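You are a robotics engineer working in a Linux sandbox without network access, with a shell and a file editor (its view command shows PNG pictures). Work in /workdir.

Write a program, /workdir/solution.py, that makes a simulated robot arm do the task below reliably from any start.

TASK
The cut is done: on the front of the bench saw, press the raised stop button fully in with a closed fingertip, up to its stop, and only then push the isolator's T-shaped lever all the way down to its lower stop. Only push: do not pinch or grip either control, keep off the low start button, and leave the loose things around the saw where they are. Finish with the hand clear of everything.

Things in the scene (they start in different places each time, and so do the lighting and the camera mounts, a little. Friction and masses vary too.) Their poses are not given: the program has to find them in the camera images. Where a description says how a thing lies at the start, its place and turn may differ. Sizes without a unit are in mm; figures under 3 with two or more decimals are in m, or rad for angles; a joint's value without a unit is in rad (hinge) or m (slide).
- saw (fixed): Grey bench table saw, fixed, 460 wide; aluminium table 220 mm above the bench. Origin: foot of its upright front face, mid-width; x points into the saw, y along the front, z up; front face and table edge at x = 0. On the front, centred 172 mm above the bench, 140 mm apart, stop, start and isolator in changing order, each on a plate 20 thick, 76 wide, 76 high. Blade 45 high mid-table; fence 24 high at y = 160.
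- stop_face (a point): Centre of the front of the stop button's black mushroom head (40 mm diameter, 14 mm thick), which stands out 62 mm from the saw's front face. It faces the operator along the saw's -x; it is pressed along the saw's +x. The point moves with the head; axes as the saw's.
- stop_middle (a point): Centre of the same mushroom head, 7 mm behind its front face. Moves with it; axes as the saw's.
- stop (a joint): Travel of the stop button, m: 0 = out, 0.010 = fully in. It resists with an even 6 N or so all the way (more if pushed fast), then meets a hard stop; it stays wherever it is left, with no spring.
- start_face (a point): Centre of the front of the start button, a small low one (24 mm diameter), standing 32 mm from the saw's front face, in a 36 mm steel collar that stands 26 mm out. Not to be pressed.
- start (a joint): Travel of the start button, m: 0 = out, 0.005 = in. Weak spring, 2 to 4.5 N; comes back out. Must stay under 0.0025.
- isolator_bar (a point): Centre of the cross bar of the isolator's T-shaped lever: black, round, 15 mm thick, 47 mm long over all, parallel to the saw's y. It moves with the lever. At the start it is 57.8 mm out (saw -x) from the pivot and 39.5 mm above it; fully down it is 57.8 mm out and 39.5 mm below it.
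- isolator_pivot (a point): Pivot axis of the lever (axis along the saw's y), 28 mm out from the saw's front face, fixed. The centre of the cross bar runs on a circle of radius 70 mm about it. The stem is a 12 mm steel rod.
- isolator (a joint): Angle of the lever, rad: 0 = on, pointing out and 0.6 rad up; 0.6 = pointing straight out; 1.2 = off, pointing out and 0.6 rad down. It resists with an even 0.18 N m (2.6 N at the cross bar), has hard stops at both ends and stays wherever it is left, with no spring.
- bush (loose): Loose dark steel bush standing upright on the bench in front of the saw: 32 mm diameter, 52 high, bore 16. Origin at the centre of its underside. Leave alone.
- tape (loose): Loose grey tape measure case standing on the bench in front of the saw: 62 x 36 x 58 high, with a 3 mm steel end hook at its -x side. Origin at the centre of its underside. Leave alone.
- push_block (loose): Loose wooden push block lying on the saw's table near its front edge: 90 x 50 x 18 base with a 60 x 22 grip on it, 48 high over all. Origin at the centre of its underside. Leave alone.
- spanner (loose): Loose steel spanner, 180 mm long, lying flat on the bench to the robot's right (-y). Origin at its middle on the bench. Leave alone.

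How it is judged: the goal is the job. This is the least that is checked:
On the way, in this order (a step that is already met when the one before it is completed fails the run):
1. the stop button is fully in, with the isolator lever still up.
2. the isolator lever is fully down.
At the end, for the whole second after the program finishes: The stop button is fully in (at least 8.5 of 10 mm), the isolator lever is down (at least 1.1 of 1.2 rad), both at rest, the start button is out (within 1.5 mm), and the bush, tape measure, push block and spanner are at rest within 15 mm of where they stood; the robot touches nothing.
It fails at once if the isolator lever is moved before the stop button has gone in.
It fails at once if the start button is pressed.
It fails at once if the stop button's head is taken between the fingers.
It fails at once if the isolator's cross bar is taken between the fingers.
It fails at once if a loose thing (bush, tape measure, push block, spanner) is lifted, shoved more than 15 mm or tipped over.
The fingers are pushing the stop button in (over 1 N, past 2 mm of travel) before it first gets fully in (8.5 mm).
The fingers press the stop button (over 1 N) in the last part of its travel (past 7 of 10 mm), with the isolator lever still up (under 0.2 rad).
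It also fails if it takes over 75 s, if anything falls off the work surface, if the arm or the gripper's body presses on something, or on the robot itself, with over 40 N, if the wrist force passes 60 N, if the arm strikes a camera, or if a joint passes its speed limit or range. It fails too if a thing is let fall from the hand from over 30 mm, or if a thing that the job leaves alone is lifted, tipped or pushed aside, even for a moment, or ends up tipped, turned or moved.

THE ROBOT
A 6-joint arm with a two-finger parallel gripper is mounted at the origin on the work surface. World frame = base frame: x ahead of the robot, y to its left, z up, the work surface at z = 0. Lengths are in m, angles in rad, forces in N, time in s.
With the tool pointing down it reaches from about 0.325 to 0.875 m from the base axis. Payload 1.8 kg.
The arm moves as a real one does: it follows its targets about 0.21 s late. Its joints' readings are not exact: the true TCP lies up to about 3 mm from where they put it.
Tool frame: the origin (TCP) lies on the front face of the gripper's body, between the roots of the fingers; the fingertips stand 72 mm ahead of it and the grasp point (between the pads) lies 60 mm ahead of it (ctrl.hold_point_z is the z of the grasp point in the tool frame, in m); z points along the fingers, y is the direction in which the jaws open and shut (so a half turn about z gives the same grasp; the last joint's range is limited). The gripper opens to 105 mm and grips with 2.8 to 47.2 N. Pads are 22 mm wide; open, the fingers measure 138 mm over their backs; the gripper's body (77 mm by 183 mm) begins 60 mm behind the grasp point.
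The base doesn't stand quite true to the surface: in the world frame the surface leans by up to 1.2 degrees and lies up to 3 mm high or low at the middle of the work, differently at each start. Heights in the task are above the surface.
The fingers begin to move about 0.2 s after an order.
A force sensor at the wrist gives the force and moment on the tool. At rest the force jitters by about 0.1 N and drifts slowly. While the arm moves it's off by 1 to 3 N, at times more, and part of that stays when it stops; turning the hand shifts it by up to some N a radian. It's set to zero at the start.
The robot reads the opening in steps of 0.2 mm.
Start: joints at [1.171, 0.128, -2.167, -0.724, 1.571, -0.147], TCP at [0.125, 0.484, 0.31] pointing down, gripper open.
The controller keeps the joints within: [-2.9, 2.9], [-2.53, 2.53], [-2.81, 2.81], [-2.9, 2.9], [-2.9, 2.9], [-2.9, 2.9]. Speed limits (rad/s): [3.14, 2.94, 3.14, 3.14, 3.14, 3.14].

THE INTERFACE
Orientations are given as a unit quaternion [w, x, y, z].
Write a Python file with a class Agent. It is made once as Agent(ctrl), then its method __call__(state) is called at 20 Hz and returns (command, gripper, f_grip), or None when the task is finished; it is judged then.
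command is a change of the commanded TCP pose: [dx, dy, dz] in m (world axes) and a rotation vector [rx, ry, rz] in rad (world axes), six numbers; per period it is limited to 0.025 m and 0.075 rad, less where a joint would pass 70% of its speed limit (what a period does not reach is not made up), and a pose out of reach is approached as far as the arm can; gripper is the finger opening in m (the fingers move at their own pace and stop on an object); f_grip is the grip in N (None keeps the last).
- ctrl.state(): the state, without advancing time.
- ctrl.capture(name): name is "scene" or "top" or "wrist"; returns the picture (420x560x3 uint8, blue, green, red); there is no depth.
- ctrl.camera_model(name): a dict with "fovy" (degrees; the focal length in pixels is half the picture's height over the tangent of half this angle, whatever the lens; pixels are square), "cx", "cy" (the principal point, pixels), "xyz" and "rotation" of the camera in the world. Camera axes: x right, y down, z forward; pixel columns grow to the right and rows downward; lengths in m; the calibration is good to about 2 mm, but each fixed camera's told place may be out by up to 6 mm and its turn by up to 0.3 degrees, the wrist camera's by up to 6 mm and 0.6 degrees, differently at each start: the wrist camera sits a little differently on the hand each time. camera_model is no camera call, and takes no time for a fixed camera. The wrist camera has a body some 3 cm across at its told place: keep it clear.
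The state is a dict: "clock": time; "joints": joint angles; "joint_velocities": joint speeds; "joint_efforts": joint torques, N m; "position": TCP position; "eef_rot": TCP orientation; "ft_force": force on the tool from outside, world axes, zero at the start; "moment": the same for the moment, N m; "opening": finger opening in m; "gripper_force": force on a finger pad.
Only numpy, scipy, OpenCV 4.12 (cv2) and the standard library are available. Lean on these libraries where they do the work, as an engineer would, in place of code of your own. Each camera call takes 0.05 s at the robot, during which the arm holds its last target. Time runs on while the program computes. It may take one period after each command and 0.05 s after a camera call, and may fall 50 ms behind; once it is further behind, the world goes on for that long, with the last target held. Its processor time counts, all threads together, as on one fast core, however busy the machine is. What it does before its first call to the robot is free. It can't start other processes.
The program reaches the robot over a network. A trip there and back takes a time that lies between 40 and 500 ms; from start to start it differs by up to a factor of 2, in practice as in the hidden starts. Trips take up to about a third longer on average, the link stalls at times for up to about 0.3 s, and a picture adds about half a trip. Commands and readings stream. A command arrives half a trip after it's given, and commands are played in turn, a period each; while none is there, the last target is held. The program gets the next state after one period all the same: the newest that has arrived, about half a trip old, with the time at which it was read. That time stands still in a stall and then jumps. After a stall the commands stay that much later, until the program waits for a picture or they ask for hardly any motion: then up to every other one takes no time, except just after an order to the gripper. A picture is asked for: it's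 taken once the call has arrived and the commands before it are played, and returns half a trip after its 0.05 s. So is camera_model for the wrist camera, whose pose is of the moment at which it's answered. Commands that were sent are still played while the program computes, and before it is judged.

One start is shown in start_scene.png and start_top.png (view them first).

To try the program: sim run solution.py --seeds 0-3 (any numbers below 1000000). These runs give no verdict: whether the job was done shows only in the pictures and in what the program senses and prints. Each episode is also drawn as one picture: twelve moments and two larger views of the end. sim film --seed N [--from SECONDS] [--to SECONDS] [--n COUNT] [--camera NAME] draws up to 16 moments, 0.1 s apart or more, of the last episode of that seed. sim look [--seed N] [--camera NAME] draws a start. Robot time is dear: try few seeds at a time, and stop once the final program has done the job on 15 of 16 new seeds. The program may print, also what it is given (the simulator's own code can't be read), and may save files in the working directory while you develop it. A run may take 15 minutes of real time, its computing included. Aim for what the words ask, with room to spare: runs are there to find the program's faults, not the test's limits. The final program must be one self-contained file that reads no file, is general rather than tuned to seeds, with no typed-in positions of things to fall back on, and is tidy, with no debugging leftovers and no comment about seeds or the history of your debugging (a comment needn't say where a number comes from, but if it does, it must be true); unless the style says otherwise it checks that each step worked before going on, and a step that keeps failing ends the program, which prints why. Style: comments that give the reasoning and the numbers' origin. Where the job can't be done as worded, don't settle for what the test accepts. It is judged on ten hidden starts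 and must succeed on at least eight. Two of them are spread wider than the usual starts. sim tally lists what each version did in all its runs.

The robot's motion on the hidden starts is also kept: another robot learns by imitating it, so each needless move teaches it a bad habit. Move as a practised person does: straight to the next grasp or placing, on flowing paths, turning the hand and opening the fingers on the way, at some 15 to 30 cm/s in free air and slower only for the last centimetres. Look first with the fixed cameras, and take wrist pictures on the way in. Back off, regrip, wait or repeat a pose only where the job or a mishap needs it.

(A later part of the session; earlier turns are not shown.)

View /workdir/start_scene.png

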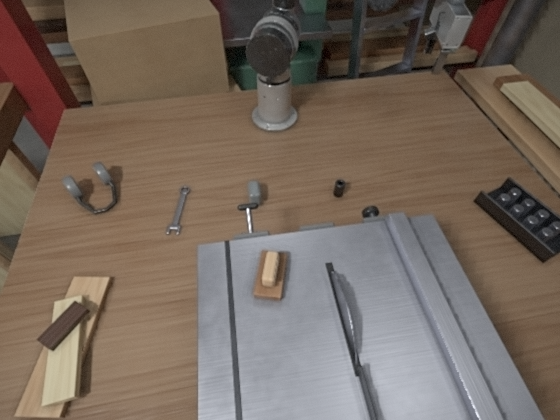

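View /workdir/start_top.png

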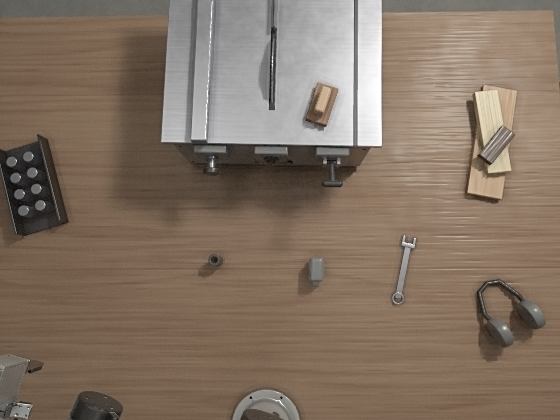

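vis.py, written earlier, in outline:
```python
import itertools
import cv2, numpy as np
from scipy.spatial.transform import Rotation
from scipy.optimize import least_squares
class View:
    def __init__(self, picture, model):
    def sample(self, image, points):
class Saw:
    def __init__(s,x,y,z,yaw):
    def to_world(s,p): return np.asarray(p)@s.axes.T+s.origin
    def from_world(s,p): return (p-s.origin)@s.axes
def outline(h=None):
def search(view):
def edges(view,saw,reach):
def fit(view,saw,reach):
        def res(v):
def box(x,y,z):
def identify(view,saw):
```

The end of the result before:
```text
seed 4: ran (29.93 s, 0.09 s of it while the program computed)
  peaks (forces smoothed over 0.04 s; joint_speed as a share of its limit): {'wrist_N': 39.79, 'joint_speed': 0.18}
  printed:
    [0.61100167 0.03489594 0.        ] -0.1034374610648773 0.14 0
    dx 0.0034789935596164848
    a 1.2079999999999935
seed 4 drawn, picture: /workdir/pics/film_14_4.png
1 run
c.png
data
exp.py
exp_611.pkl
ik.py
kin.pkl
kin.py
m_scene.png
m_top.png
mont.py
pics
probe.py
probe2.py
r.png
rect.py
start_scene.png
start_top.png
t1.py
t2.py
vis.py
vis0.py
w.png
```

```bash
cd /workdir; cat > an.py <<'E'
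import pickle,sys,cv2,numpy as np
from vis import *
log,pics,d,o,yaw,ys,yl=pickle.load(open(sys.argv[1],'rb'))
saw=Saw(*o,yaw); np.set_printoptions(precision=1,suppress=True,linewidth=200)
for i,(s,p,t) in enumerate(log):
    if t and (i%2==0):
        r=Rotation.from_quat(s['eef_rot'],scalar_first=True); N=np.array([.011*(t=='press'),0,.072])
        print(t,'%.2f'%s['clock'],saw.from_world(p+r.apply(N))[[0,2]]*1e3,saw.from_world(s['position']+r.apply(N))*1e3,s['ft_force']@saw.axes)
cv2.imwrite('w.png',np.vstack([np.hstack([p[0] for p in pics[:3]]),np.hstack([p[0] for p in pics[3:]]+[pics[0][0]*0])]))
E
python3 an.py exp_611.pkl
```

View /workdir/w.png

```text
press 6.96 [-79.5 172.1] [-79.7 140.4 172.9] [ 0.1  1.9 -0.2]
press 7.05 [-78.7 172.1] [-79.7 140.4 172.9] [ 0.2  2.  -0.2]
press 7.14 [-77.9 172.1] [-79.8 140.4 172.9] [ 0.2  1.9 -0.3]
press 7.26 [-77.1 172.1] [-79.7 140.4 172.9] [ 0.2  2.  -0.1]
press 7.36 [-76.3 172.1] [-79.7 140.3 172.9] [-0.1  1.8 -0.5]
press 7.44 [-75.3 172.1] [-78.7 140.5 173.7] [-0.2  2.  -0.5]
press 7.53 [-74.5 172.2] [-77.8 140.6 174.2] [-0.2  2.1 -0.6]
press 7.64 [-73.6 172.2] [-76.9 140.6 174.1] [-0.3  2.4 -0.6]
press 7.71 [-72.8 172.3] [-76.4 140.6 174.2] [ 0.   2.1 -0.5]
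press 7.86 [-72.  172.2] [-75.4 140.5 174. ] [ 0.2  2.3 -0.8]
press 7.96 [-71.3 172.2] [-74.7 140.5 173.6] [-0.2  2.6 -0.7]
press 8.06 [-70.6 172.1] [-74.  140.4 173.4] [ 0.2  2.4 -0.7]
press 8.15 [-69.8 172.1] [-73.4 140.4 173.2] [-0.   2.2 -0.6]
press 8.26 [-69.  172.1] [-72.6 140.4 173.2] [ 0.2  2.7 -0.6]
press 8.36 [-68.2 172.1] [-71.8 140.4 173.1] [-0.2  2.7 -0.5]
press 8.45 [-67.5 172.1] [-71.1 140.4 173.1] [-0.3  2.5 -0.6]
press 8.55 [-66.7 172.1] [-70.3 140.4 173. ] [-0.2  2.3 -0.8]
press 8.63 [-65.9 172.1] [-69.6 140.4 173. ] [-0.2  2.  -0.7]
press 8.72 [-65.1 172.1] [-69.  140.4 173. ] [-0.2  2.3 -0.6]
press 8.86 [-64.3 172.1] [-67.9 140.4 173. ] [-0.2  1.8 -0.6]
press 8.95 [-63.5 172.1] [-67.2 140.4 173. ] [-0.   2.  -0.3]
press 9.06 [-62.7 172.1] [-66.3 140.4 173. ] [-0.2  2.  -0.3]
press 9.15 [-61.9 172.1] [-65.6 140.4 173. ] [-0.1  2.1 -0.2]
press 9.22 [-61.1 172.1] [-65.1 140.4 173. ] [ 0.1  1.9 -0.1]
press 9.31 [-60.3 172.1] [-64.4 140.4 173. ] [-0.3  2.  -0.3]
press 9.44 [-59.5 172.1] [-63.4 140.4 173. ] [-0.1  2.1 -0.3]
press 9.55 [-59.1 172.1] [-62.5 140.4 173. ] [-0.   2.  -0.1]
press 9.66 [-58.7 172.1] [-61.6 140.4 173. ] [ 0.1  1.9 -0.1]
press 9.75 [-58.3 172.1] [-60.9 140.4 173. ] [-0.   2.  -0.3]
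press 9.85 [-57.9 172.1] [-60.1 140.4 173. ] [-0.   1.7 -0.4]
press 9.94 [-57.5 172.1] [-59.5 140.4 173. ] [-0.   2.  -0.3]
press 10.06 [-57.1 172.1] [-59.1 140.4 172.8] [-3.8  1.5  1.2]
press 10.15 [-56.7 172.1] [-59.  140.5 172.8] [-6.3  0.8  2.4]
press 10.26 [-56.3 172.1] [-58.6 140.5 172.8] [-6.3  0.8  2.3]
press 10.34 [-55.9 172.1] [-58.2 140.5 172.8] [-6.3  0.8  2.2]
press 10.45 [-55.5 172.1] [-57.8 140.5 172.8] [-6.5  0.9  2.3]
press 10.52 [-55.1 172.1] [-57.6 140.5 172.8] [-6.5  1.   2.3]
press 10.66 [-54.7 172.1] [-57.  140.5 172.8] [-6.3  1.1  2.3]
press 10.74 [-54.3 172.1] [-56.7 140.5 172.8] [-6.5  0.8  2.2]
press 10.85 [-53.9 172.1] [-56.2 140.5 172.8] [-6.5  1.2  2.2]
press 10.96 [-53.5 172.1] [-55.8 140.5 172.8] [-6.3  1.3  2.3]
press 11.03 [-53.1 172.1] [-55.5 140.5 172.8] [-6.3  1.4  2.4]
press 11.15 [-52.7 172.1] [-55.  140.5 172.8] [-6.4  1.1  2.3]
press 11.26 [-52.3 172.1] [-54.6 140.5 172.8] [-6.5  1.3  2.4]
press 11.35 [-51.9 172.1] [-54.2 140.5 172.7] [-6.6  1.2  2.1]
press 11.43 [-51.5 172.1] [-53.9 140.5 172.8] [-6.5  1.5  2.2]
press 11.54 [-51.1 172. ] [-53.5 140.5 172.7] [-6.6  1.3  2.2]
press 11.66 [-50.7 172. ] [-53.  140.5 172.7] [-6.2  1.5  2.1]
press 11.75 [-50.3 172.1] [-52.6 140.5 172.7] [-6.2  1.4  2.1]
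press 11.86 [-49.9 172.1] [-52.2 140.5 172.7] [-6.2  1.5  2.2]
press 11.95 [-49.5 172. ] [-51.9 140.5 172.7] [-6.2  1.2  2.3]
press 12.06 [-49.1 172. ] [-51.4 140.5 172.7] [-6.3  1.3  2. ]
press 12.16 [-48.7 172. ] [-51.  140.5 172.7] [-6.1  1.5  2.2]
press 12.24 [-48.3 172.1] [-50.7 140.5 172.7] [-6.1  1.8  1.9]
press 12.34 [-47.9 172. ] [-50.3 140.5 172.7] [-6.   1.3  2.3]
press 12.43 [-47.5 172. ] [-49.9 140.5 172.7] [-6.2  1.4  2.2]
press 12.53 [-47.1 172. ] [-49.5 140.5 172.7] [-6.1  1.4  2.1]
press 12.63 [-46.7 172. ] [-49.1 140.5 172.7] [-6.1  1.6  2.2]
press 12.76 [-46.3 172. ] [-48.9 140.6 172.6] [-11.5   0.5   5. ]
press 12.86 [-46.2 172. ] [-48.8 140.6 172.5] [-15.3  -0.5   6.9]
press 12.96 [-46.2 172. ] [-48.8 140.6 172.4] [-19.3  -1.6   8.9]
press 13.05 [-46.2 172. ] [-48.7 140.7 172.3] [-23.1  -2.4  11.2]
press 13.15 [-46.2 172. ] [-48.6 140.7 172.3] [-27.1  -3.5  13.1]
press 13.25 [-46.2 172. ] [-48.6 140.7 172.2] [-30.1  -4.1  15. ]
press 13.36 [-46.2 172. ] [-48.6 140.7 172.2] [-31.3  -4.5  15.5]
press 13.46 [-46.2 172. ] [-48.6 140.7 172.2] [-31.7  -4.5  15.7]
press 13.54 [-46.2 172. ] [-48.6 140.7 172.2] [-31.8  -4.5  15.8]
press 13.64 [-46.2 172. ] [-48.6 140.7 172.2] [-31.9  -4.5  15.9]
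press 13.76 [-46.2 172. ] [-48.6 140.7 172.2] [-31.9  -4.6  15.9]
lever 17.93 [-63.6 238.1] [-62.6   0.4 240.5] [ 0.   2.3 -0.1]
lever 18.02 [-65.5 235.8] [-62.6   0.4 240.5] [ 0.   2.2 -0.1]
lever 18.12 [-67.4 233.5] [-62.6   0.4 240.5] [ 0.1  2.3 -0.2]
lever 18.19 [-69.2 231.2] [-62.6   0.4 240.5] [ 0.   2.3 -0.1]
lever 18.33 [-71.1 228.9] [-62.5   0.4 240.5] [ 0.1  2.3 -0.2]
lever 18.42 [-72.8 226.6] [-62.4   0.4 240.9] [0.1 2.  0.4]
lever 18.52 [-74.5 224.3] [-64.4   0.3 239.3] [ 0.   1.8 -0.2]
lever 18.62 [-76.5 222. ] [-66.8   0.2 236.8] [-0.1  2.2 -0. ]
lever 18.73 [-78.5 219.7] [-68.9   0.1 233.4] [ 0.1  2.1 -0. ]
lever 18.83 [-80.5 217.3] [-70.9  -0.  230.2] [ 0.2  2.2 -0.2]
lever 18.93 [-82.3 214.9] [-72.9  -0.1 227.4] [0.1 2.1 0.3]
lever 19.03 [-84.  212.5] [-74.8  -0.2 225. ] [0.1 2.1 0.2]
lever 19.10 [-85.5 210. ] [-75.9  -0.3 223.7] [1.6 2.1 1.7]
lever 19.23 [-86.8 207.5] [-77.9  -0.4 221.2] [1.1 2.6 1.8]
lever 19.32 [-88.3 204.9] [-80.   -0.5 218.6] [1.6 2.2 2.1]
lever 19.38 [-89.5 202.2] [-81.1  -0.5 217. ] [1.2 2.5 2.1]
lever 19.53 [-90.7 199.5] [-83.7  -0.7 213.2] [1.2 2.7 1.9]
lever 19.62 [-91.8 196.8] [-85.   -0.7 211. ] [1.5 2.9 1.8]
lever 19.72 [-92.7 194.1] [-86.5  -0.8 208.4] [1.  2.4 1.8]
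lever 19.83 [-93.6 191.4] [-88.1  -0.9 205.4] [1.1 2.5 2.2]
lever 19.93 [-94.3 188.6] [-89.3  -0.9 202.7] [1.3 2.9 2.1]
lever 20.01 [-94.9 185.8] [-90.2  -0.9 200.7] [1.9 1.5 1.7]
lever 20.08 [-95.4 183. ] [-91.1  -0.5 198.6] [0.9 0.3 2. ]
lever 20.23 [-95.8 180.2] [-92.7   0.1 194.6] [0.8 0.7 2.4]
lever 20.33 [-96.1 177.4] [-93.5   0.3 191.9] [0.8 0.4 2.3]
lever 20.40 [-96.2 174.6] [-94.    0.4 190. ] [1.3 0.7 2.1]
lever 20.52 [-96.3 171.8] [-94.6   0.5 186.8] [1.2 1.  2.3]
lever 20.63 [-96.2 169.1] [-95.2   0.5 183.6] [1.1 1.  2.2]
lever 20.73 [-96.  166.3] [-95.6   0.6 180.8] [1.3 1.2 2.2]
lever 20.83 [-95.7 163.6] [-95.8   0.6 178. ] [1.5 1.3 2.4]
lever 20.93 [-95.3 160.9] [-95.9   0.6 175.5] [1.4 1.4 2.2]
lever 21.02 [-94.8 158.2] [-96.    0.6 172.7] [1.  1.8 2.3]
lever 21.13 [-94.2 155.5] [-95.9   0.6 169.7] [1.2 1.9 2.8]
lever 21.23 [-93.5 152.9] [-95.7   0.6 166.9] [1.8 1.9 2.7]
lever 21.30 [-93.1 151.4] [-95.5   0.5 165.1] [1.9 2.3 2.9]
lever 21.43 [-92.9 151.1] [-95.    0.5 161.5] [2.1 1.9 3. ]
lever 21.49 [-92.8 150.7] [-94.7   0.6 160. ] [1.8 2.2 3.1]
lever 21.60 [-92.7 150.3] [-94.1   0.6 157.1] [1.7 1.4 3.4]
lever 21.73 [-92.6 149.9] [-93.7   0.6 153.5] [2.1 2.  3. ]
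lever 21.82 [-92.5 149.5] [-93.6   0.6 152.1] [2.3 2.1 3.4]
lever 21.92 [-92.4 149.1] [-93.4   0.6 151.7] [1.9 2.  3.5]
lever 22.01 [-92.2 148.8] [-93.3   0.6 151.4] [1.8 2.1 3.3]
lever 22.11 [-92.1 148.4] [-93.2   0.6 151.1] [2.1 2.8 3.4]
lever 22.23 [-91.9 148. ] [-93.1   0.6 150.5] [2.5 2.6 3.4]
lever 22.32 [-91.8 147.6] [-93.1   0.6 150. ] [2.5 2.5 3.7]
lever 22.42 [-91.7 147.2] [-93.    0.6 149.6] [2.7 2.5 3.6]
lever 22.53 [-91.6 146.9] [-93.    0.6 149. ] [3.  2.5 3.6]
lever 22.62 [-91.4 146.5] [-93.    0.6 148.5] [2.5 2.3 3.7]
lever 22.72 [-91.3 146.1] [-92.9   0.6 148.2] [2.4 2.1 3.9]
lever 22.82 [-91.2 145.8] [-92.9   0.6 147.6] [2.8 2.2 3.8]
lever 22.93 [-91.  145.4] [-92.9   0.6 147.1] [2.7 2.1 3.5]
lever 23.03 [-90.9 145. ] [-92.7   0.6 146.7] [0.4 2.  2.8]
lever 23.12 [-90.8 144.6] [-92.5   0.6 146.2] [-0.2  1.6  2.7]
lever 23.23 [-90.6 144.3] [-92.2   0.6 145.9] [-1.9  1.6  2.1]
lever 23.32 [-90.4 143.9] [-91.9   0.6 145.7] [-2.4  1.8  1.7]
lever 23.43 [-90.1 143.6] [-91.3   0.7 145.7] [-2.4  1.9  1.8]
lever 23.52 [-89.9 143.2] [-90.9   0.7 145.6] [-2.4  1.9  1.7]
lever 23.63 [-89.7 142.9] [-90.6   0.7 145.3] [-2.3  1.8  1.3]
lever 23.73 [-89.5 142.5] [-90.4   0.7 145. ] [-2.4  1.6  1.8]
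lever 23.82 [-89.3 142.2] [-90.2   0.7 144.7] [-2.5  1.6  1.7]
lever 23.93 [-89.1 141.8] [-90.    0.7 144.4] [-2.7  1.5  1.5]
lever 24.03 [-88.9 141.5] [-89.8   0.8 144. ] [-2.7  1.6  1.6]
lever 24.13 [-88.7 141.1] [-89.6   0.8 143.7] [-2.6  1.4  1.5]
lever 24.21 [-88.6 140.8] [-89.5   0.8 143.4] [-2.7  1.3  1.6]
lever 24.31 [-88.4 140.4] [-89.3   0.8 143.1] [-2.6  1.4  1.6]
lever 24.38 [-88.2 140.1] [-89.1   0.8 142.8] [-3.   1.4  1.8]
lever 24.50 [-87.9 139.7] [-89.    0.8 142.6] [-7.9  1.   6.7]
lever 24.63 [-87.8 139.6] [-88.8   0.8 142.4] [-12.9   0.6  11.2]
lever 24.73 [-87.8 139.6] [-88.7   0.8 142.3] [-16.3   0.4  14.7]
lever 24.83 [-87.7 139.6] [-88.6   0.8 142.1] [-20.5   0.   18.6]
lever 24.91 [-87.7 139.6] [-88.5   0.8 142. ] [-23.5  -0.2  21.4]
lever 25.03 [-87.7 139.6] [-88.4   0.8 141.8] [-27.8  -0.4  25.4]
lever 25.13 [-87.7 139.6] [-88.4   0.8 141.8] [-29.   -0.4  26.5]
lever 25.23 [-87.7 139.6] [-88.4   0.8 141.8] [-29.4  -0.4  26.7]
lever 25.33 [-87.7 139.6] [-88.4   0.8 141.8] [-29.5  -0.5  26.7]
lever 25.43 [-87.7 139.6] [-88.4   0.8 141.8] [-29.6  -0.5  26.7]
lever 25.53 [-87.7 139.6] [-88.4   0.8 141.8] [-29.6  -0.6  26.6]
```

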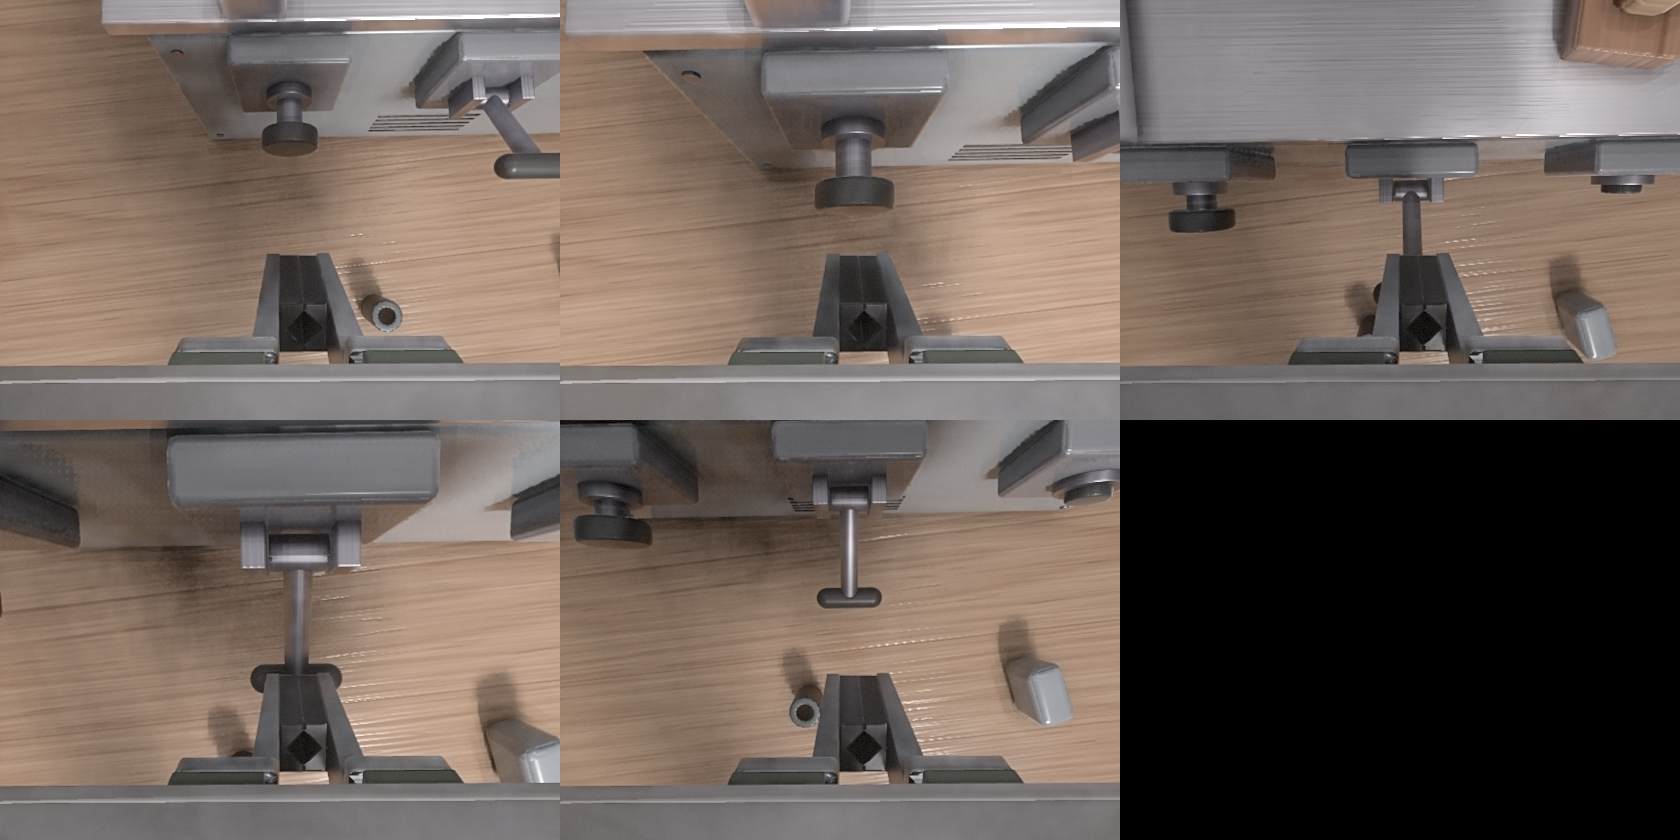

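```bash
cd /workdir; cat > solution.py <<'E'
"""Shut a bench saw down: press its stop button in, then push its isolator lever down.

One picture from the top camera gives the saw's place and the order of its controls, to about
a centimetre. That is enough to land on a 40 mm head and a 47 mm bar; the rest is done by touch.

The arm is stiff (about 14 N/mm, measured against both stops) and a force is seen half a second
or more after the command that caused it, so running into a hard stop and reacting would pass
the 60 N limit. Instead each control's first touch tells where its stop must be, and from there
on the command may lead the arm's last reported place by only LEAD, however late the reports are.

Units are m, rad, N and s. A hand pose is [x, y, z, yaw, pitch]: the place of the "nose", the
fingertip edge that faces the saw, and the fingers' heading and angle below the horizontal.
"""
import itertools

import cv2
import numpy as np
from scipy.interpolate import BPoly
from scipy.optimize import least_squares
from scipy.spatial.transform import Rotation

# The saw, in its own frame, from the task's description.
TABLE_Z = 0.220
FENCE_Y = 0.160
SLOTS_Y = (-0.140, 0.0, 0.140)
CONTROL_Z = 0.172
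STOP_X = -0.062
STOP_TRAVEL = 0.010
PIVOT_X = -0.028
LEVER_RADIUS = 0.070
LEVER_SWING = 1.2
BAR_RADIUS = 0.0075
# Measured in top pictures: the table is 500 wide and overhangs the 460 body.
TABLE_HALF_WIDTH = 0.250

# The robot.
PERIOD = 0.05
NOSE = np.array([0.011, 0.0, 0.072])    # tool frame: half a pad's width, the fingers' length
GRIP = 20.0                             # keeps the fingers shut; the pushes act across the jaws
# Measured: until its first move the arm rests this far short of its target, later within 0.3 mm.
START_SAG = np.array([0.00015, 0.0004, 0.0009])
# Link lengths, fitted to logged joint angles and TCP poses.
SHOULDER_Z, UPPER_ARM, FOREARM = 0.277, 0.3937, 0.3212
SIDE_OFFSET, WRIST_LINK, HAND_LINK = 0.0732, 0.2038, 0.1446
# How far joints 3 and 4 may fold, short of their limits of 2.81 and 2.9.
MAX_ELBOW, MAX_WRIST = 2.72, 2.5

# Where the controls may lie from where they are thought to be.
SIGHT_ERROR = 0.016     # 6 mm camera place + 0.3 degrees at 1.1 m + 3 mm TCP + 1 mm parallax
HEIGHT_ERROR = 0.011    # 3 mm bench height + 1.2 degrees over 0.25 m + 3 mm TCP

# Moving and feeling.
FREE_SPEED = 0.28
ACCELERATION = 0.5
PRESS_SPEED = 0.016     # the button's 10 mm then last about as long as the feedback takes
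TOUCH_SPEED = 0.030     # onto the lever: one reading every 1.5 mm
SWING_SPEED = 0.075
LEAD = 0.0014           # about 20 N against a hard stop
STOP_TOUCH_FORCE = 3.0  # half of the button's 6 N
STOP_HARD_FORCE = 11.0  # nearly twice the button's 6 N
LEVER_HARD_FORCE = 8.0  # three times the lever's 2.6 N
BUMP_FORCE = 15.0       # well above the sensor's error in free air
PUSH_TIMEOUT = 15.0     # two tries at each control still fit into the 75 s


class Failure(Exception):
    """A step did not work; the message says why."""


class Saw:
    """The saw's frame in the world, taken as upright on z = 0."""

    def __init__(self, x, y, yaw):
        self.origin = np.array([x, y, 0.0])
        self.yaw = yaw
        self.axes = Rotation.from_euler("z", yaw).as_matrix()

    def to_world(self, points):
        return np.asarray(points) @ self.axes.T + self.origin

    def from_world(self, points):
        return (points - self.origin) @ self.axes

    def hand(self, point, pitch):
        """The hand pose that faces the saw squarely with the nose at a point of the saw's frame."""
        return np.r_[self.to_world(point), self.yaw, pitch]


# ---------------------------------------------------------------------------------- seeing

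class View:
    """A picture from a fixed camera, read at points of the world."""

    def __init__(self, picture, model):
        self.place = np.asarray(model["xyz"])
        self.axes = Rotation.from_quat(model["rotation"], scalar_first=True).as_matrix()
        self.focal = picture.shape[0] / 2 / np.tan(np.radians(model["fovy"]) / 2)
        self.centre = np.array([model["cx"], model["cy"]])
        # Ratios and logarithms make contrasts independent of the lighting; the 8 calms the
        # noise in deep shadow. The bench is brown and the saw is not: the factor makes that
        # a step of about 1 in greyness.
        bgr = cv2.GaussianBlur(picture.astype(np.float32), (0, 0), 0.7) + 8
        total = bgr.sum(axis=2)
        self.grey = -8 * (bgr[..., 2] - bgr[..., 0]) / total
        self.metal = self.grey + np.log(total)
        self.black = self.grey - np.log(total)

    def sample(self, image, points):
        """Values at a 2-D array of world points, NaN outside the picture."""
        local = (points - self.place) @ self.axes
        pixels = (self.centre + self.focal * local[..., :2] / local[..., 2:]).astype(np.float32)
        return cv2.remap(image, pixels, None, cv2.INTER_LINEAR,
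                         borderMode=cv2.BORDER_CONSTANT, borderValue=float("nan"))


def search_table(view):
    """The saw's rough place: where a front edge and two side edges of bright metal all show."""
    cell = 0.005
    x, y = np.meshgrid(np.arange(0.3, 1.1, cell), np.arange(-0.8, 0.8, cell), indexing="ij")
    grid = np.stack([x, y, np.full_like(x, TABLE_Z)], axis=-1)
    half = round(TABLE_HALF_WIDTH / cell)
    found = []
    for yaw in np.radians(np.arange(-36, 37, 2)):
        turned = Saw(0, 0, yaw).to_world(grid)
        # Slopes are capped, so that a long edge counts for more than a short, strong one.
        slope_x, slope_y = (cv2.GaussianBlur(np.nan_to_num(slope).clip(-0.3, 0.3), (0, 0), 1)
                            for slope in np.gradient(view.sample(view.metal, turned)))
        front = cv2.blur(slope_x, (2 * half, 1))
        side = cv2.blur(slope_y, (1, half), anchor=(0, 0))
        score = (front.clip(0) * np.roll(side, half, axis=1).clip(0)
                 * np.roll(-side, -half, axis=1).clip(0))
        best = np.unravel_index(score.argmax(), score.shape)
        found.append((score[best], *turned[best][:2], yaw))
    return Saw(*max(found)[1:])


def fit_table(view, saw):
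    """Refine the saw's place on points of the table's edges."""
    # Rows of x, y and the inward normal. The back of the table may be out of the picture, and
    # the fence breaks the front edge.
    outline = np.array(
        [(x, side * TABLE_HALF_WIDTH, 0, -side)
         for x in np.arange(0.01, 0.26, 0.008) for side in (-1, 1)]
        + [(0, y, 1, 0) for y in np.arange(-0.236, 0.24, 0.008) if abs(y - FENCE_Y) > 0.03])
    points = np.c_[outline[:, :2], np.full(len(outline), TABLE_Z)]
    normals = np.c_[outline[:, 2:], np.zeros(len(outline))]
    for reach in (0.012, 0.007):
        across = np.arange(-reach, reach, 0.0005)
        lines = saw.to_world(points[:, None] + across[:, None] * normals[:, None])
        profile = view.sample(view.metal, lines)
        rise = np.nan_to_num(profile[:, 8:] - profile[:, :-8])      # over 4 mm, about 2 pixels
        edge = lines[np.arange(len(lines)), rise.argmax(axis=1) + 4]
        seen = rise.max(axis=1) > 0.15

        def misses(v):
            # v[3] frees the width, which changes a little with the bench's unknown height.
            off = ((Saw(*v[:3]).from_world(edge) - points) * normals).sum(axis=1)
            return (off + v[3] * np.abs(normals[:, 1])) * seen

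        fit = least_squares(misses, [*saw.origin[:2], saw.yaw, 0.0],
                            loss="soft_l1", f_scale=0.0007, x_scale=0.001)
        saw = Saw(*fit.x[:3])
    share = np.mean(seen & (np.abs(fit.fun) < 0.002))
    if share < 0.7:
        raise Failure(f"only {share:.0%} of the saw table's outline was found")
    return saw


def bar_centre(angle):
    """x and z of the isolator's cross bar at a lever angle."""
    rise = LEVER_SWING / 2 - angle
    return PIVOT_X - LEVER_RADIUS * np.cos(rise), CONTROL_Z + LEVER_RADIUS * np.sin(rise)


def identify_controls(view, saw):
    """The y of the stop button and of the isolator, told apart by how far they stand out."""
    def contrast(image, slot, x, z, on, beside):
        """By how much the strips at +-on exceed those at +-beside, on the weaker side."""
        def level(offsets):
            patch = [[(x + dx, slot + dy, z) for dy in offsets] for dx in (-0.002, 0, 0.002)]
            return np.median(view.sample(image, saw.to_world(patch)))
        behind = level(np.r_[beside, np.negative(beside)])
        return min(level(on), level(np.negative(on))) - behind

    bar_x, bar_z = bar_centre(0.0)
    stem_x, stem_z = 0.7 * bar_x + 0.3 * PIVOT_X, 0.7 * bar_z + 0.3 * CONTROL_Z
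    # The bush or the tape measure may show where a bar would be, but neither is as wide as
    # the bar's ends nor as thin as its stem.
    lever = [contrast(view.black, y, bar_x, bar_z, (0.016, 0.018, 0.020), (0.035, 0.045))
             + contrast(view.grey, y, stem_x, stem_z, (0.0, 0.002), (0.012, 0.015))
             for y in SLOTS_Y]
    # The head is seen from above, 7 mm behind its face, on either side of where a stem would be.
    stop = [contrast(view.black, y, STOP_X + 0.007, CONTROL_Z + 0.008,
                     (0.011, 0.013, 0.015), (0.035, 0.045))
            for y in SLOTS_Y]
    orders = sorted(((stop[i] + lever[j], SLOTS_Y[i], SLOTS_Y[j])
                     for i, j in itertools.permutations(range(3), 2)), reverse=True)
    # A control that is there scores about 1 for each of its parts, an empty place about 0.
    if not orders[0][0] - orders[1][0] > 0.25:
        raise Failure("the stop button, start button and isolator could not be told apart")
    return orders[0][1:]


# -------------------------------------------------------------------------------- planning

def tool_pose(hand):
    """TCP position and orientation for a hand pose. The jaws lie level, the camera on top."""
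    turn = Rotation.from_euler("ZYX", [hand[3], hand[4] - np.pi / 2, np.pi])
    return hand[:3] - turn.apply(NOSE), turn


def overfold(hand):
    """By how much the pose folds the elbow or the wrist too far (negative: it does not)."""
    position, turn = tool_pose(hand)
    fingers = turn.apply([0, 0, 1])
    wrist = position - HAND_LINK * fingers
    heading = np.arctan2(wrist[1], wrist[0]) - np.arcsin(SIDE_OFFSET / np.hypot(*wrist[:2]))
    # In the arm's plane, angles from the vertical. The wrist link is square to the fingers.
    ahead = np.array([np.cos(heading), np.sin(heading), 0.0])
    link = np.arctan2(-fingers[2], fingers @ ahead)
    out = wrist @ ahead - WRIST_LINK * np.sin(link)
    up = wrist[2] - WRIST_LINK * np.cos(link) - SHOULDER_Z
    elbow = np.arccos(np.clip((out ** 2 + up ** 2 - UPPER_ARM ** 2 - FOREARM ** 2)
                              / (2 * UPPER_ARM * FOREARM), -1, 1))
    shoulder = np.arctan2(out, up) - np.arctan2(FOREARM * np.sin(elbow),
                                                UPPER_ARM + FOREARM * np.cos(elbow))
    return max(elbow - MAX_ELBOW, shoulder + elbow - link - MAX_WRIST)


def flattest_pitch(degrees, path_at):
    """The first pitch whose path the arm can follow, else the last: near the base, only a
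    steep hand leaves the elbow room."""
    for pitch in np.radians(degrees):
        if max(overfold(hand) for hand in path_at(pitch)[::5]) < 0:
            break
    return pitch


def curve(*controls):
    """Hand poses along the Bezier curve with these control poses."""
    return BPoly(np.array(controls)[:, None], [0, 1])(np.linspace(0, 1, 101))


def path_to_stop(start, saw, y, pitch):
    """From the start to just before the stop button, arriving along its axis. The way stays
    high and in front of the saw, since the isolator may stand out 105 mm beside the button."""
    x = STOP_X - SIGHT_ERROR
    swing = saw.hand([x - 0.06, y + 0.05, CONTROL_Z + 0.09], (start[4] + pitch) / 2)
    return curve(start, (start + swing) / 2 + [0.03, 0.03, 0.02, 0, 0], swing,
                 saw.hand([x - 0.05, y, CONTROL_Z], pitch),
                 saw.hand([x - 0.025, y, CONTROL_Z], pitch),
                 saw.hand([x, y, CONTROL_Z], pitch))


def lever_stroke(saw, y, pitch):
    """Hand poses that roll the flat fingertip over the bar through the lever's whole swing.

    The bar turns with the lever, so the nose goes from 12 mm to 3 mm past the bar's centre
    (7.5 mm x 1.2 rad): nothing slides, so friction cannot wedge the lever, and the nose ends
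    about clear of the stem. The path runs straight on at both ends, for the height is unsure.
    Also returns the indices of the poses at which the swing should begin and end.
    """
    angle = np.linspace(0, LEVER_SWING, 61)
    bar_x, bar_z = bar_centre(angle)
    past = 0.012 - BAR_RADIUS * angle
    arc = np.c_[bar_x + past, np.full_like(angle, y),
                bar_z + BAR_RADIUS / np.sin(pitch) + past / np.tan(pitch)]
    steps = np.arange(1, 18)[:, None]       # 17 steps of 1.4 mm; about 20 mm in height
    points = np.vstack([arc[0] + steps[::-1] * (arc[0] - arc[1]), arc,
                        arc[-1] + steps * (arc[-1] - arc[-2])])
    return np.array([saw.hand(p, pitch) for p in points]), len(steps), len(steps) + len(arc) - 1


def path_to_lever(start, saw, stroke):
    """Straight back off whatever was touched, up over the bar's height, and into the stroke."""
    back, up = np.r_[-saw.axes[:, 0], 0, 0], np.array([0, 0, 1, 0, 0])
    over = np.r_[start[:2], stroke[0, 2], stroke[0, 3:]] + 0.02 * back + 0.01 * up
    return curve(start, start + 0.035 * back, over, stroke[0] + 0.02 * up + 0.01 * back,
                 stroke[0] + 10 * (stroke[0] - stroke[1]), stroke[0])


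def path_away(start, saw):
    """Up and back from the lowered lever, the way the fingertip came."""
    return curve(start, start + np.r_[saw.axes @ [-0.035, 0, 0.085], 0, 0])


def pose_at(where, marks, path):
    """The pose of a path at a value of a measure that grows along it."""
    return np.array([np.interp(where, marks, column) for column in path.T])


def first_touch(depths, forces):
    """The depth of the last reading before the lever's load set in, or None if none shows.

    Its 2.6 N are no more than the sensor's error on the move, but that error changes little
    within a straight approach: so a step is fitted to the readings, in place of a threshold.
    """
    forces = np.asarray(forces)
    splits = range(3, len(forces) - 3)
    if not splits:
        return None
    split = min(splits, key=lambda k: k * forces[:k].var() + (len(forces) - k) * forces[k:].var())
    step = forces[split:].mean() - forces[:split].mean()
    return depths[split - 1] if step > 1.5 else None


# ---------------------------------------------------------------------------------- acting

class Agent:
    """Each step is a generator that yields one command a period."""

    def __init__(self, ctrl):
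        self.ctrl = ctrl
        self.state = ctrl.state()
        # Commands are changes, so the commanded pose is kept here. The hand starts upright.
        across = Rotation.from_quat(self.state["eef_rot"], scalar_first=True).apply([1, 0, 0])
        self.hand = np.array([0, 0, 0, np.arctan2(across[1], across[0]), np.pi / 2])
        self.hand[:3] = self.state["position"] + START_SAG + tool_pose(self.hand)[1].apply(NOSE)
        self.readings = []      # nose place and force, once for each state that is new
        self.commands = self.job()

    def __call__(self, state):
        if state["clock"] > self.state["clock"] or not self.readings:
            turn = Rotation.from_quat(state["eef_rot"], scalar_first=True)
            self.readings.append((state["position"] + turn.apply(NOSE), state["ft_force"]))
        self.state = state
        command = next(self.commands, None)
        return None if command is None else (command, 0.0, GRIP)

    def job(self):
        try:
            saw, stop_y, lever_y = self.look()
            saw = yield from self.press_stop(saw, stop_y)
            yield from self.lower_lever(saw, lever_y)
            print("Done: the stop button is in, the isolator is down and the hand is clear.")
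        except Failure as failure:
            print(f"Stopped: {failure}.")

    def look(self):
        for tries_left in (2, 1, 0):
            view = View(self.ctrl.capture("top"), self.ctrl.camera_model("top"))
            try:
                saw = fit_table(view, search_table(view))
                return (saw, *identify_controls(view, saw))
            except Failure:
                if not tries_left:
                    raise

    def press_stop(self, saw, y):
        """Press the stop button to its hard stop; returns the saw's frame as corrected by touch."""
        # The flatter the hand, the more the fingertip points at the button; 60 degrees keeps
        # the camera and the gripper's body well behind the nose and the wrist off the bench.
        pitch = flattest_pitch((60, 65, 70, 75, 80, 85),
                               lambda p: path_to_stop(self.hand, saw, y, p))
        yield from self.glide(path_to_stop(self.hand, saw, y, pitch), 2 * PRESS_SPEED)
        if self.state["opening"] > 0.003:
            raise Failure("the fingers did not close")

        inward = saw.axes[:, 0]
        face = saw.to_world([STOP_X, y, CONTROL_Z]) @ inward
        # Even at its end this line is short of where a start button would be.
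        line = curve(self.hand, saw.hand([STOP_X + STOP_TRAVEL + SIGHT_ERROR, y, CONTROL_Z], pitch))
        since = len(self.readings) - 1

        def free_until():
            """The last depth at which the button was surely untouched."""
            depths, forces = self.felt(since, inward, face - SIGHT_ERROR)
            touching = np.flatnonzero(forces > STOP_TOUCH_FORCE)
            # One reading alone over the threshold is noise, unless it is the newest.
            touching = [k for k in touching if forces[k:k + 2].min() > STOP_TOUCH_FORCE]
            free = depths[:touching[0]] if touching else depths
            return max([face - SIGHT_ERROR, *free])

        for hard_force in (STOP_HARD_FORCE, 1.5 * STOP_HARD_FORCE):     # firmer if it sticks
            depth = yield from self.push(line, inward, since, face - SIGHT_ERROR, hard_force,
                                         lambda at: PRESS_SPEED,
                                         lambda: free_until() + STOP_TRAVEL)
            travel = 0.0 if depth is None else depth - free_until()
            if travel > 0.9 * STOP_TRAVEL:
                print(f"The stop button went in {travel * 1000:.1f} mm, to its hard stop.")
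                return Saw(*(saw.origin + (depth - face - STOP_TRAVEL) * inward)[:2], saw.yaw)
        yield from self.glide(curve(self.hand, line[0]))
        raise Failure("no hard stop was felt behind the stop button" if depth is None else
                      f"the stop button went in only {travel * 1000:.1f} mm")

    def lower_lever(self, saw, y):
        """Push the isolator down to its hard stop and take the hand away."""
        # The fingertip's flat must face down, or it would push the raised lever into its pivot.
        pitch = flattest_pitch((80, 85, 90), lambda p: lever_stroke(saw, y, p)[0])
        stroke, begin, end = lever_stroke(saw, y, pitch)
        # Along the fingers, the flat meets the bar at the same depth wherever on it the bar lies.
        along = tool_pose(stroke[0])[1].apply([0, 0, 1])
        top, bottom = stroke[[begin, end], :3] @ along
        heading = stroke[1, :3] - stroke[0, :3]
        heading /= np.linalg.norm(heading)

        def touch():
            """The depth of the first touch, once the readings have passed all likely depths."""
            readings = [(nose @ along, -force @ heading) for nose, force in self.readings[since:]]
            near = [r for r in readings if abs(r[0] - top) < 2 * HEIGHT_ERROR]
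            return first_touch(*zip(*near)) if near and readings[-1][0] > top + 2 * HEIGHT_ERROR \
                else None

        def clear_until():
            # 1.5 mm short, since the nose may meet the stem that much before the flat meets the bar.
            touched = touch() if fresh else None
            return (top - HEIGHT_ERROR if touched is None else touched) + bottom - top - 0.0015

        def speed(depth):
            return np.interp(depth - top, [HEIGHT_ERROR / 2, 2 * HEIGHT_ERROR],
                             [TOUCH_SPEED, SWING_SPEED])

        # After a first try the lever may stand anywhere, so its first touch then tells nothing.
        for fresh in (True, False):
            yield from self.glide(path_to_lever(self.hand, saw, stroke), TOUCH_SPEED)
            since = len(self.readings) - 1
            depth = yield from self.push(stroke, along, since, top - HEIGHT_ERROR,
                                         LEVER_HARD_FORCE, speed, clear_until)
            # The stop must come where it was foreseen; 3 mm are 0.05 rad of the swing.
            if depth is not None and clear_until() - 0.003 < depth < bottom + HEIGHT_ERROR:
                print(f"The isolator met its lower stop {(depth - bottom) * 1000:+.1f} mm "
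                      "from where the picture put it.")
                yield from self.glide(path_away(self.hand, saw))
                yield from self.settle()
                return
        yield from self.glide(path_away(self.hand, saw))
        raise Failure("the isolator's lower stop was not felt" if depth is None else
                      "the isolator did not stop where its lower stop should be")

    def felt(self, since, direction, untouched):
        """Depths along a direction, and the force against it, in the readings from an index on.
        The sensor's error is taken from the last readings short of the depth `untouched`."""
        noses, forces = (np.array(column) for column in zip(*self.readings[since:]))
        depths, forces = noses @ direction, -forces @ direction
        free = max(1, np.count_nonzero(depths < untouched))
        return depths, forces - np.median(forces[:free][-8:])

    def push(self, path, direction, since, untouched, hard_force, speed, clear_until):
        """Follow a path until a hard stop is felt. Returns its depth, or None if there is none.

        Depths are measured along `direction`. speed(depth) is the pace, and clear_until() the
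        depth short of which no hard stop can be.
        """
        marks = path[:, :3] @ direction
        target = self.hand[:3] @ direction
        for _ in range(round(PUSH_TIMEOUT / PERIOD)):
            depths, forces = self.felt(since, direction, untouched)
            if forces[-1] > hard_force:
                return depths[-1]
            if depths[-1] > marks[-1] - LEAD:
                break
            # Closing 40% of the gap each period eases the hand up to the limit.
            limit = max(clear_until(), depths[-1]) + LEAD
            target += np.clip(0.4 * (limit - target), 0, speed(target) * PERIOD)
            yield self.command(pose_at(target, marks, path))
        return None

    def glide(self, path, end_speed=0.0):
        """Follow a path through free air from rest, speeding up and slowing down evenly."""
        marks = np.r_[0, np.cumsum(np.linalg.norm(np.diff(path[:, :3], axis=0), axis=1))]
        done = speed = 0.0
        while done < marks[-1]:
            nose, force = self.readings[-1]
            # Near the start the readings may still show the push that has just ended.
            if np.linalg.norm(force) > BUMP_FORCE and np.linalg.norm(nose - path[0, :3]) > 0.01:
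                yield from self.give_way(nose)
                raise Failure("the hand bumped into something on its way")
            speed = min(speed + ACCELERATION * PERIOD, FREE_SPEED,
                        np.sqrt(end_speed ** 2 + ACCELERATION * (marks[-1] - done)))
            done += speed * PERIOD
            yield self.command(pose_at(done, marks, path))

    def give_way(self, nose):
        """Take the command back to where the hand was last seen, to relieve a collision."""
        for hand in np.linspace(self.hand, np.r_[nose, self.hand[3:]], 9)[1:]:
            yield self.command(hand)

    def settle(self):
        """Check that the arm arrives where it was sent."""
        for _ in range(round(2.0 / PERIOD)):
            if np.linalg.norm(self.readings[-1][0] - self.hand[:3]) < 0.01:
                return
            yield np.zeros(6)
        raise Failure("the hand did not get clear of the saw")

    def command(self, hand):
        """The change of the TCP pose that leads to a new hand pose."""
        (old_position, old_turn), (position, turn) = tool_pose(self.hand), tool_pose(hand)
        self.hand = hand
        return np.r_[position - old_position, (turn * old_turn.inv()).as_rotvec()]
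E
cat > off.py <<'E'
# offline: vision on stored pictures, and clearance / joint checks of the planned paths
import pickle,glob,time,numpy as np, solution as S, ik
np.set_printoptions(precision=2,suppress=True,linewidth=200)
for f in sorted(glob.glob('data/*.pkl')):
    v=S.View(*pickle.load(open(f,'rb'))['top']); t=time.process_time()
    saw=S.fit_table(v,S.search_table(v)); print(f,saw.origin[:2]*1e3,'%.1f'%np.degrees(saw.yaw),S.identify_controls(v,saw),'%.2f'%(time.process_time()-t))
def boxd(P,lo,hi): return np.linalg.norm(np.maximum(0,np.maximum(np.array(lo)-P,P-np.array(hi))),axis=-1)
import itertools
def clear(path,saw,ys,yl,skip):
    best={}
    for h in path:
        p,r=S.tool_pose(h)
        def d(pts):
            L=r.inv().apply(saw.to_world(pts)-p)
            return min(boxd(L,[-.011,-.017,0],[.011,.017,.072]).min(),boxd(L,[-.0385,-.0915,-.08],[.0385,.0915,0]).min(),np.linalg.norm(L-[.0793,-.0095,-.0827],axis=1).min()-.02)
        bx,bz=S.bar_centre(0)
        o={'bar':d([[bx,yl+e,bz] for e in np.linspace(-.016,.016,7)])-.0075,
           'head':d([[x,ys+.02*np.cos(a),.172+.02*np.sin(a)] for x in(-.052,-.04) for a in np.arange(0,6.3,.5)]),
           'table':d([[x,y,z] for x,z in((0,.244),(.02,.268),(-.02,.21),(-.032,.172)) for y in np.arange(-.25,.25,.01)])}
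        for k in o:
            if k not in skip: best[k]=min(best.get(k,9),o[k])
    return best
start=np.array([.1278,.4948,.238,np.radians(75.5),np.pi/2])
for X in(.47,.50,.53,.58,.65,.72):
  W={};PP=[]
  for Y,yaw,(ys,yl) in itertools.product((-.15,0,.15),(-.38,0,.38),itertools.permutations(S.SLOTS_Y,2)):
    saw=S.Saw(X,Y,yaw)
    p=S.flattest_pitch((60,65,70,75,80,85),lambda p:S.path_to_stop(start,saw,ys,p)); A=S.path_to_stop(start,saw,ys,p)
    q=S.flattest_pitch((80,85,90),lambda p:S.lever_stroke(saw,yl,p)[0]); st,b,e=S.lever_stroke(saw,yl,q)
    B=S.path_to_lever(saw.hand([-.052,ys,.172],p),saw,st); C=S.path_away(st[e],saw); PP.append(np.degrees([p,q]))
    for n,P,sk in(('A',A[::3],()),('B',B[::3],('head',)),('S',st[:e:6],('bar',)),('C',C[::20],('bar',))):
        for k,v in clear(P,saw,ys,yl,sk).items(): W[n+k]=min(W.get(n+k,999),round(v*1000))
        Q=np.array([ik.ik(S.tool_pose(h)[0],S.tool_pose(h)[1].as_matrix()) for h in P])
        W[n+'q3']=min(W.get(n+'q3',9),round(float(Q[:,2].min()),2));W[n+'q4']=min(W.get(n+'q4',9),round(float(Q[:,3].min()),2))
  print(X,W,np.percentile(PP,[0,50,100],axis=0).T.ravel())
E
OMP_NUM_THREADS=1 python3 off.py
```

```text
data/p0.pkl [583.59  87.9 ] 0.5 (0.14, 0.0) 0.30
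data/p1.pkl [590.34  16.34] 4.8 (0.0, -0.14) 0.31
data/p10.pkl [537.19 -80.1 ] -14.2 (0.0, 0.14) 0.30
data/p11.pkl [582.75 -76.29] -7.3 (-0.14, 0.0) 0.31
data/p2.pkl [568.97 -33.47] -0.2 (0.0, 0.14) 0.33
data/p3.pkl [588.68  21.54] 6.3 (-0.14, 0.14) 0.30
data/p4.pkl [650.6  15.1] -0.4 (0.0, -0.14) 0.32
data/p5.pkl [611.   34.9] -5.9 (0.14, 0.0) 0.33
data/p6.pkl [551.62 -78.12] 0.7 (0.0, 0.14) 0.33
data/p7.pkl [531.39  75.68] 7.9 (0.14, -0.14) 0.33
data/p8.pkl [529.67 118.98] 2.2 (-0.14, 0.14) 0.33
data/p9.pkl [565.99  87.8 ] 15.8 (0.0, 0.14) 0.27
0.47 {'Abar': 21, 'Ahead': 27, 'Atable': 47, 'Aq3': -2.82, 'Aq4': -2.13, 'Bbar': 20, 'Btable': 20, 'Bq3': -2.75, 'Bq4': -2.07, 'Shead': 47, 'Stable': 30, 'Sq3': -2.78, 'Sq4': -1.69, 'Chead': 43, 'Ctable': 24, 'Cq3': -2.78, 'Cq4': -1.72} [60. 85. 85. 80. 80. 90.]
0.5 {'Abar': 25, 'Ahead': 27, 'Atable': 47, 'Aq3': -2.75, 'Aq4': -2.11, 'Bbar': 20, 'Btable': 20, 'Bq3': -2.67, 'Bq4': -2.04, 'Shead': 47, 'Stable': 30, 'Sq3': -2.69, 'Sq4': -1.65, 'Chead': 43, 'Ctable': 24, 'Cq3': -2.7, 'Cq4': -1.68} [60. 80. 85. 80. 80. 90.]
0.53 {'Abar': 28, 'Ahead': 27, 'Atable': 47, 'Aq3': -2.72, 'Aq4': -2.22, 'Bbar': 20, 'Btable': 20, 'Bq3': -2.61, 'Bq4': -2.12, 'Shead': 50, 'Stable': 44, 'Sq3': -2.68, 'Sq4': -1.62, 'Chead': 46, 'Ctable': 38, 'Cq3': -2.68, 'Cq4': -1.65} [60. 70. 85. 80. 80. 85.]
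0.58 {'Abar': 33, 'Ahead': 27, 'Atable': 47, 'Aq3': -2.71, 'Aq4': -2.27, 'Bbar': 20, 'Btable': 20, 'Bq3': -2.6, 'Bq4': -2.14, 'Shead': 54, 'Stable': 49, 'Sq3': -2.59, 'Sq4': -1.58, 'Chead': 49, 'Ctable': 49, 'Cq3': -2.59, 'Cq4': -1.61} [60. 60. 75. 80. 80. 80.]
0.65 {'Abar': 39, 'Ahead': 27, 'Atable': 47, 'Aq3': -2.68, 'Aq4': -2.2, 'Bbar': 20, 'Btable': 20, 'Bq3': -2.46, 'Bq4': -2.09, 'Shead': 54, 'Stable': 49, 'Sq3': -2.38, 'Sq4': -1.44, 'Chead': 49, 'Ctable': 49, 'Cq3': -2.39, 'Cq4': -1.46} [60. 60. 60. 80. 80. 80.]
0.72 {'Abar': 40, 'Ahead': 27, 'Atable': 47, 'Aq3': -2.59, 'Aq4': -1.98, 'Bbar': 20, 'Btable': 20, 'Bq3': -2.24, 'Bq4': -1.89, 'Shead': 54, 'Stable': 49, 'Sq3': -2.16, 'Sq4': -1.3, 'Chead': 49, 'Ctable': 49, 'Cq3': -2.18, 'Cq4': -1.31} [60. 60. 60. 80. 80. 80.]
```

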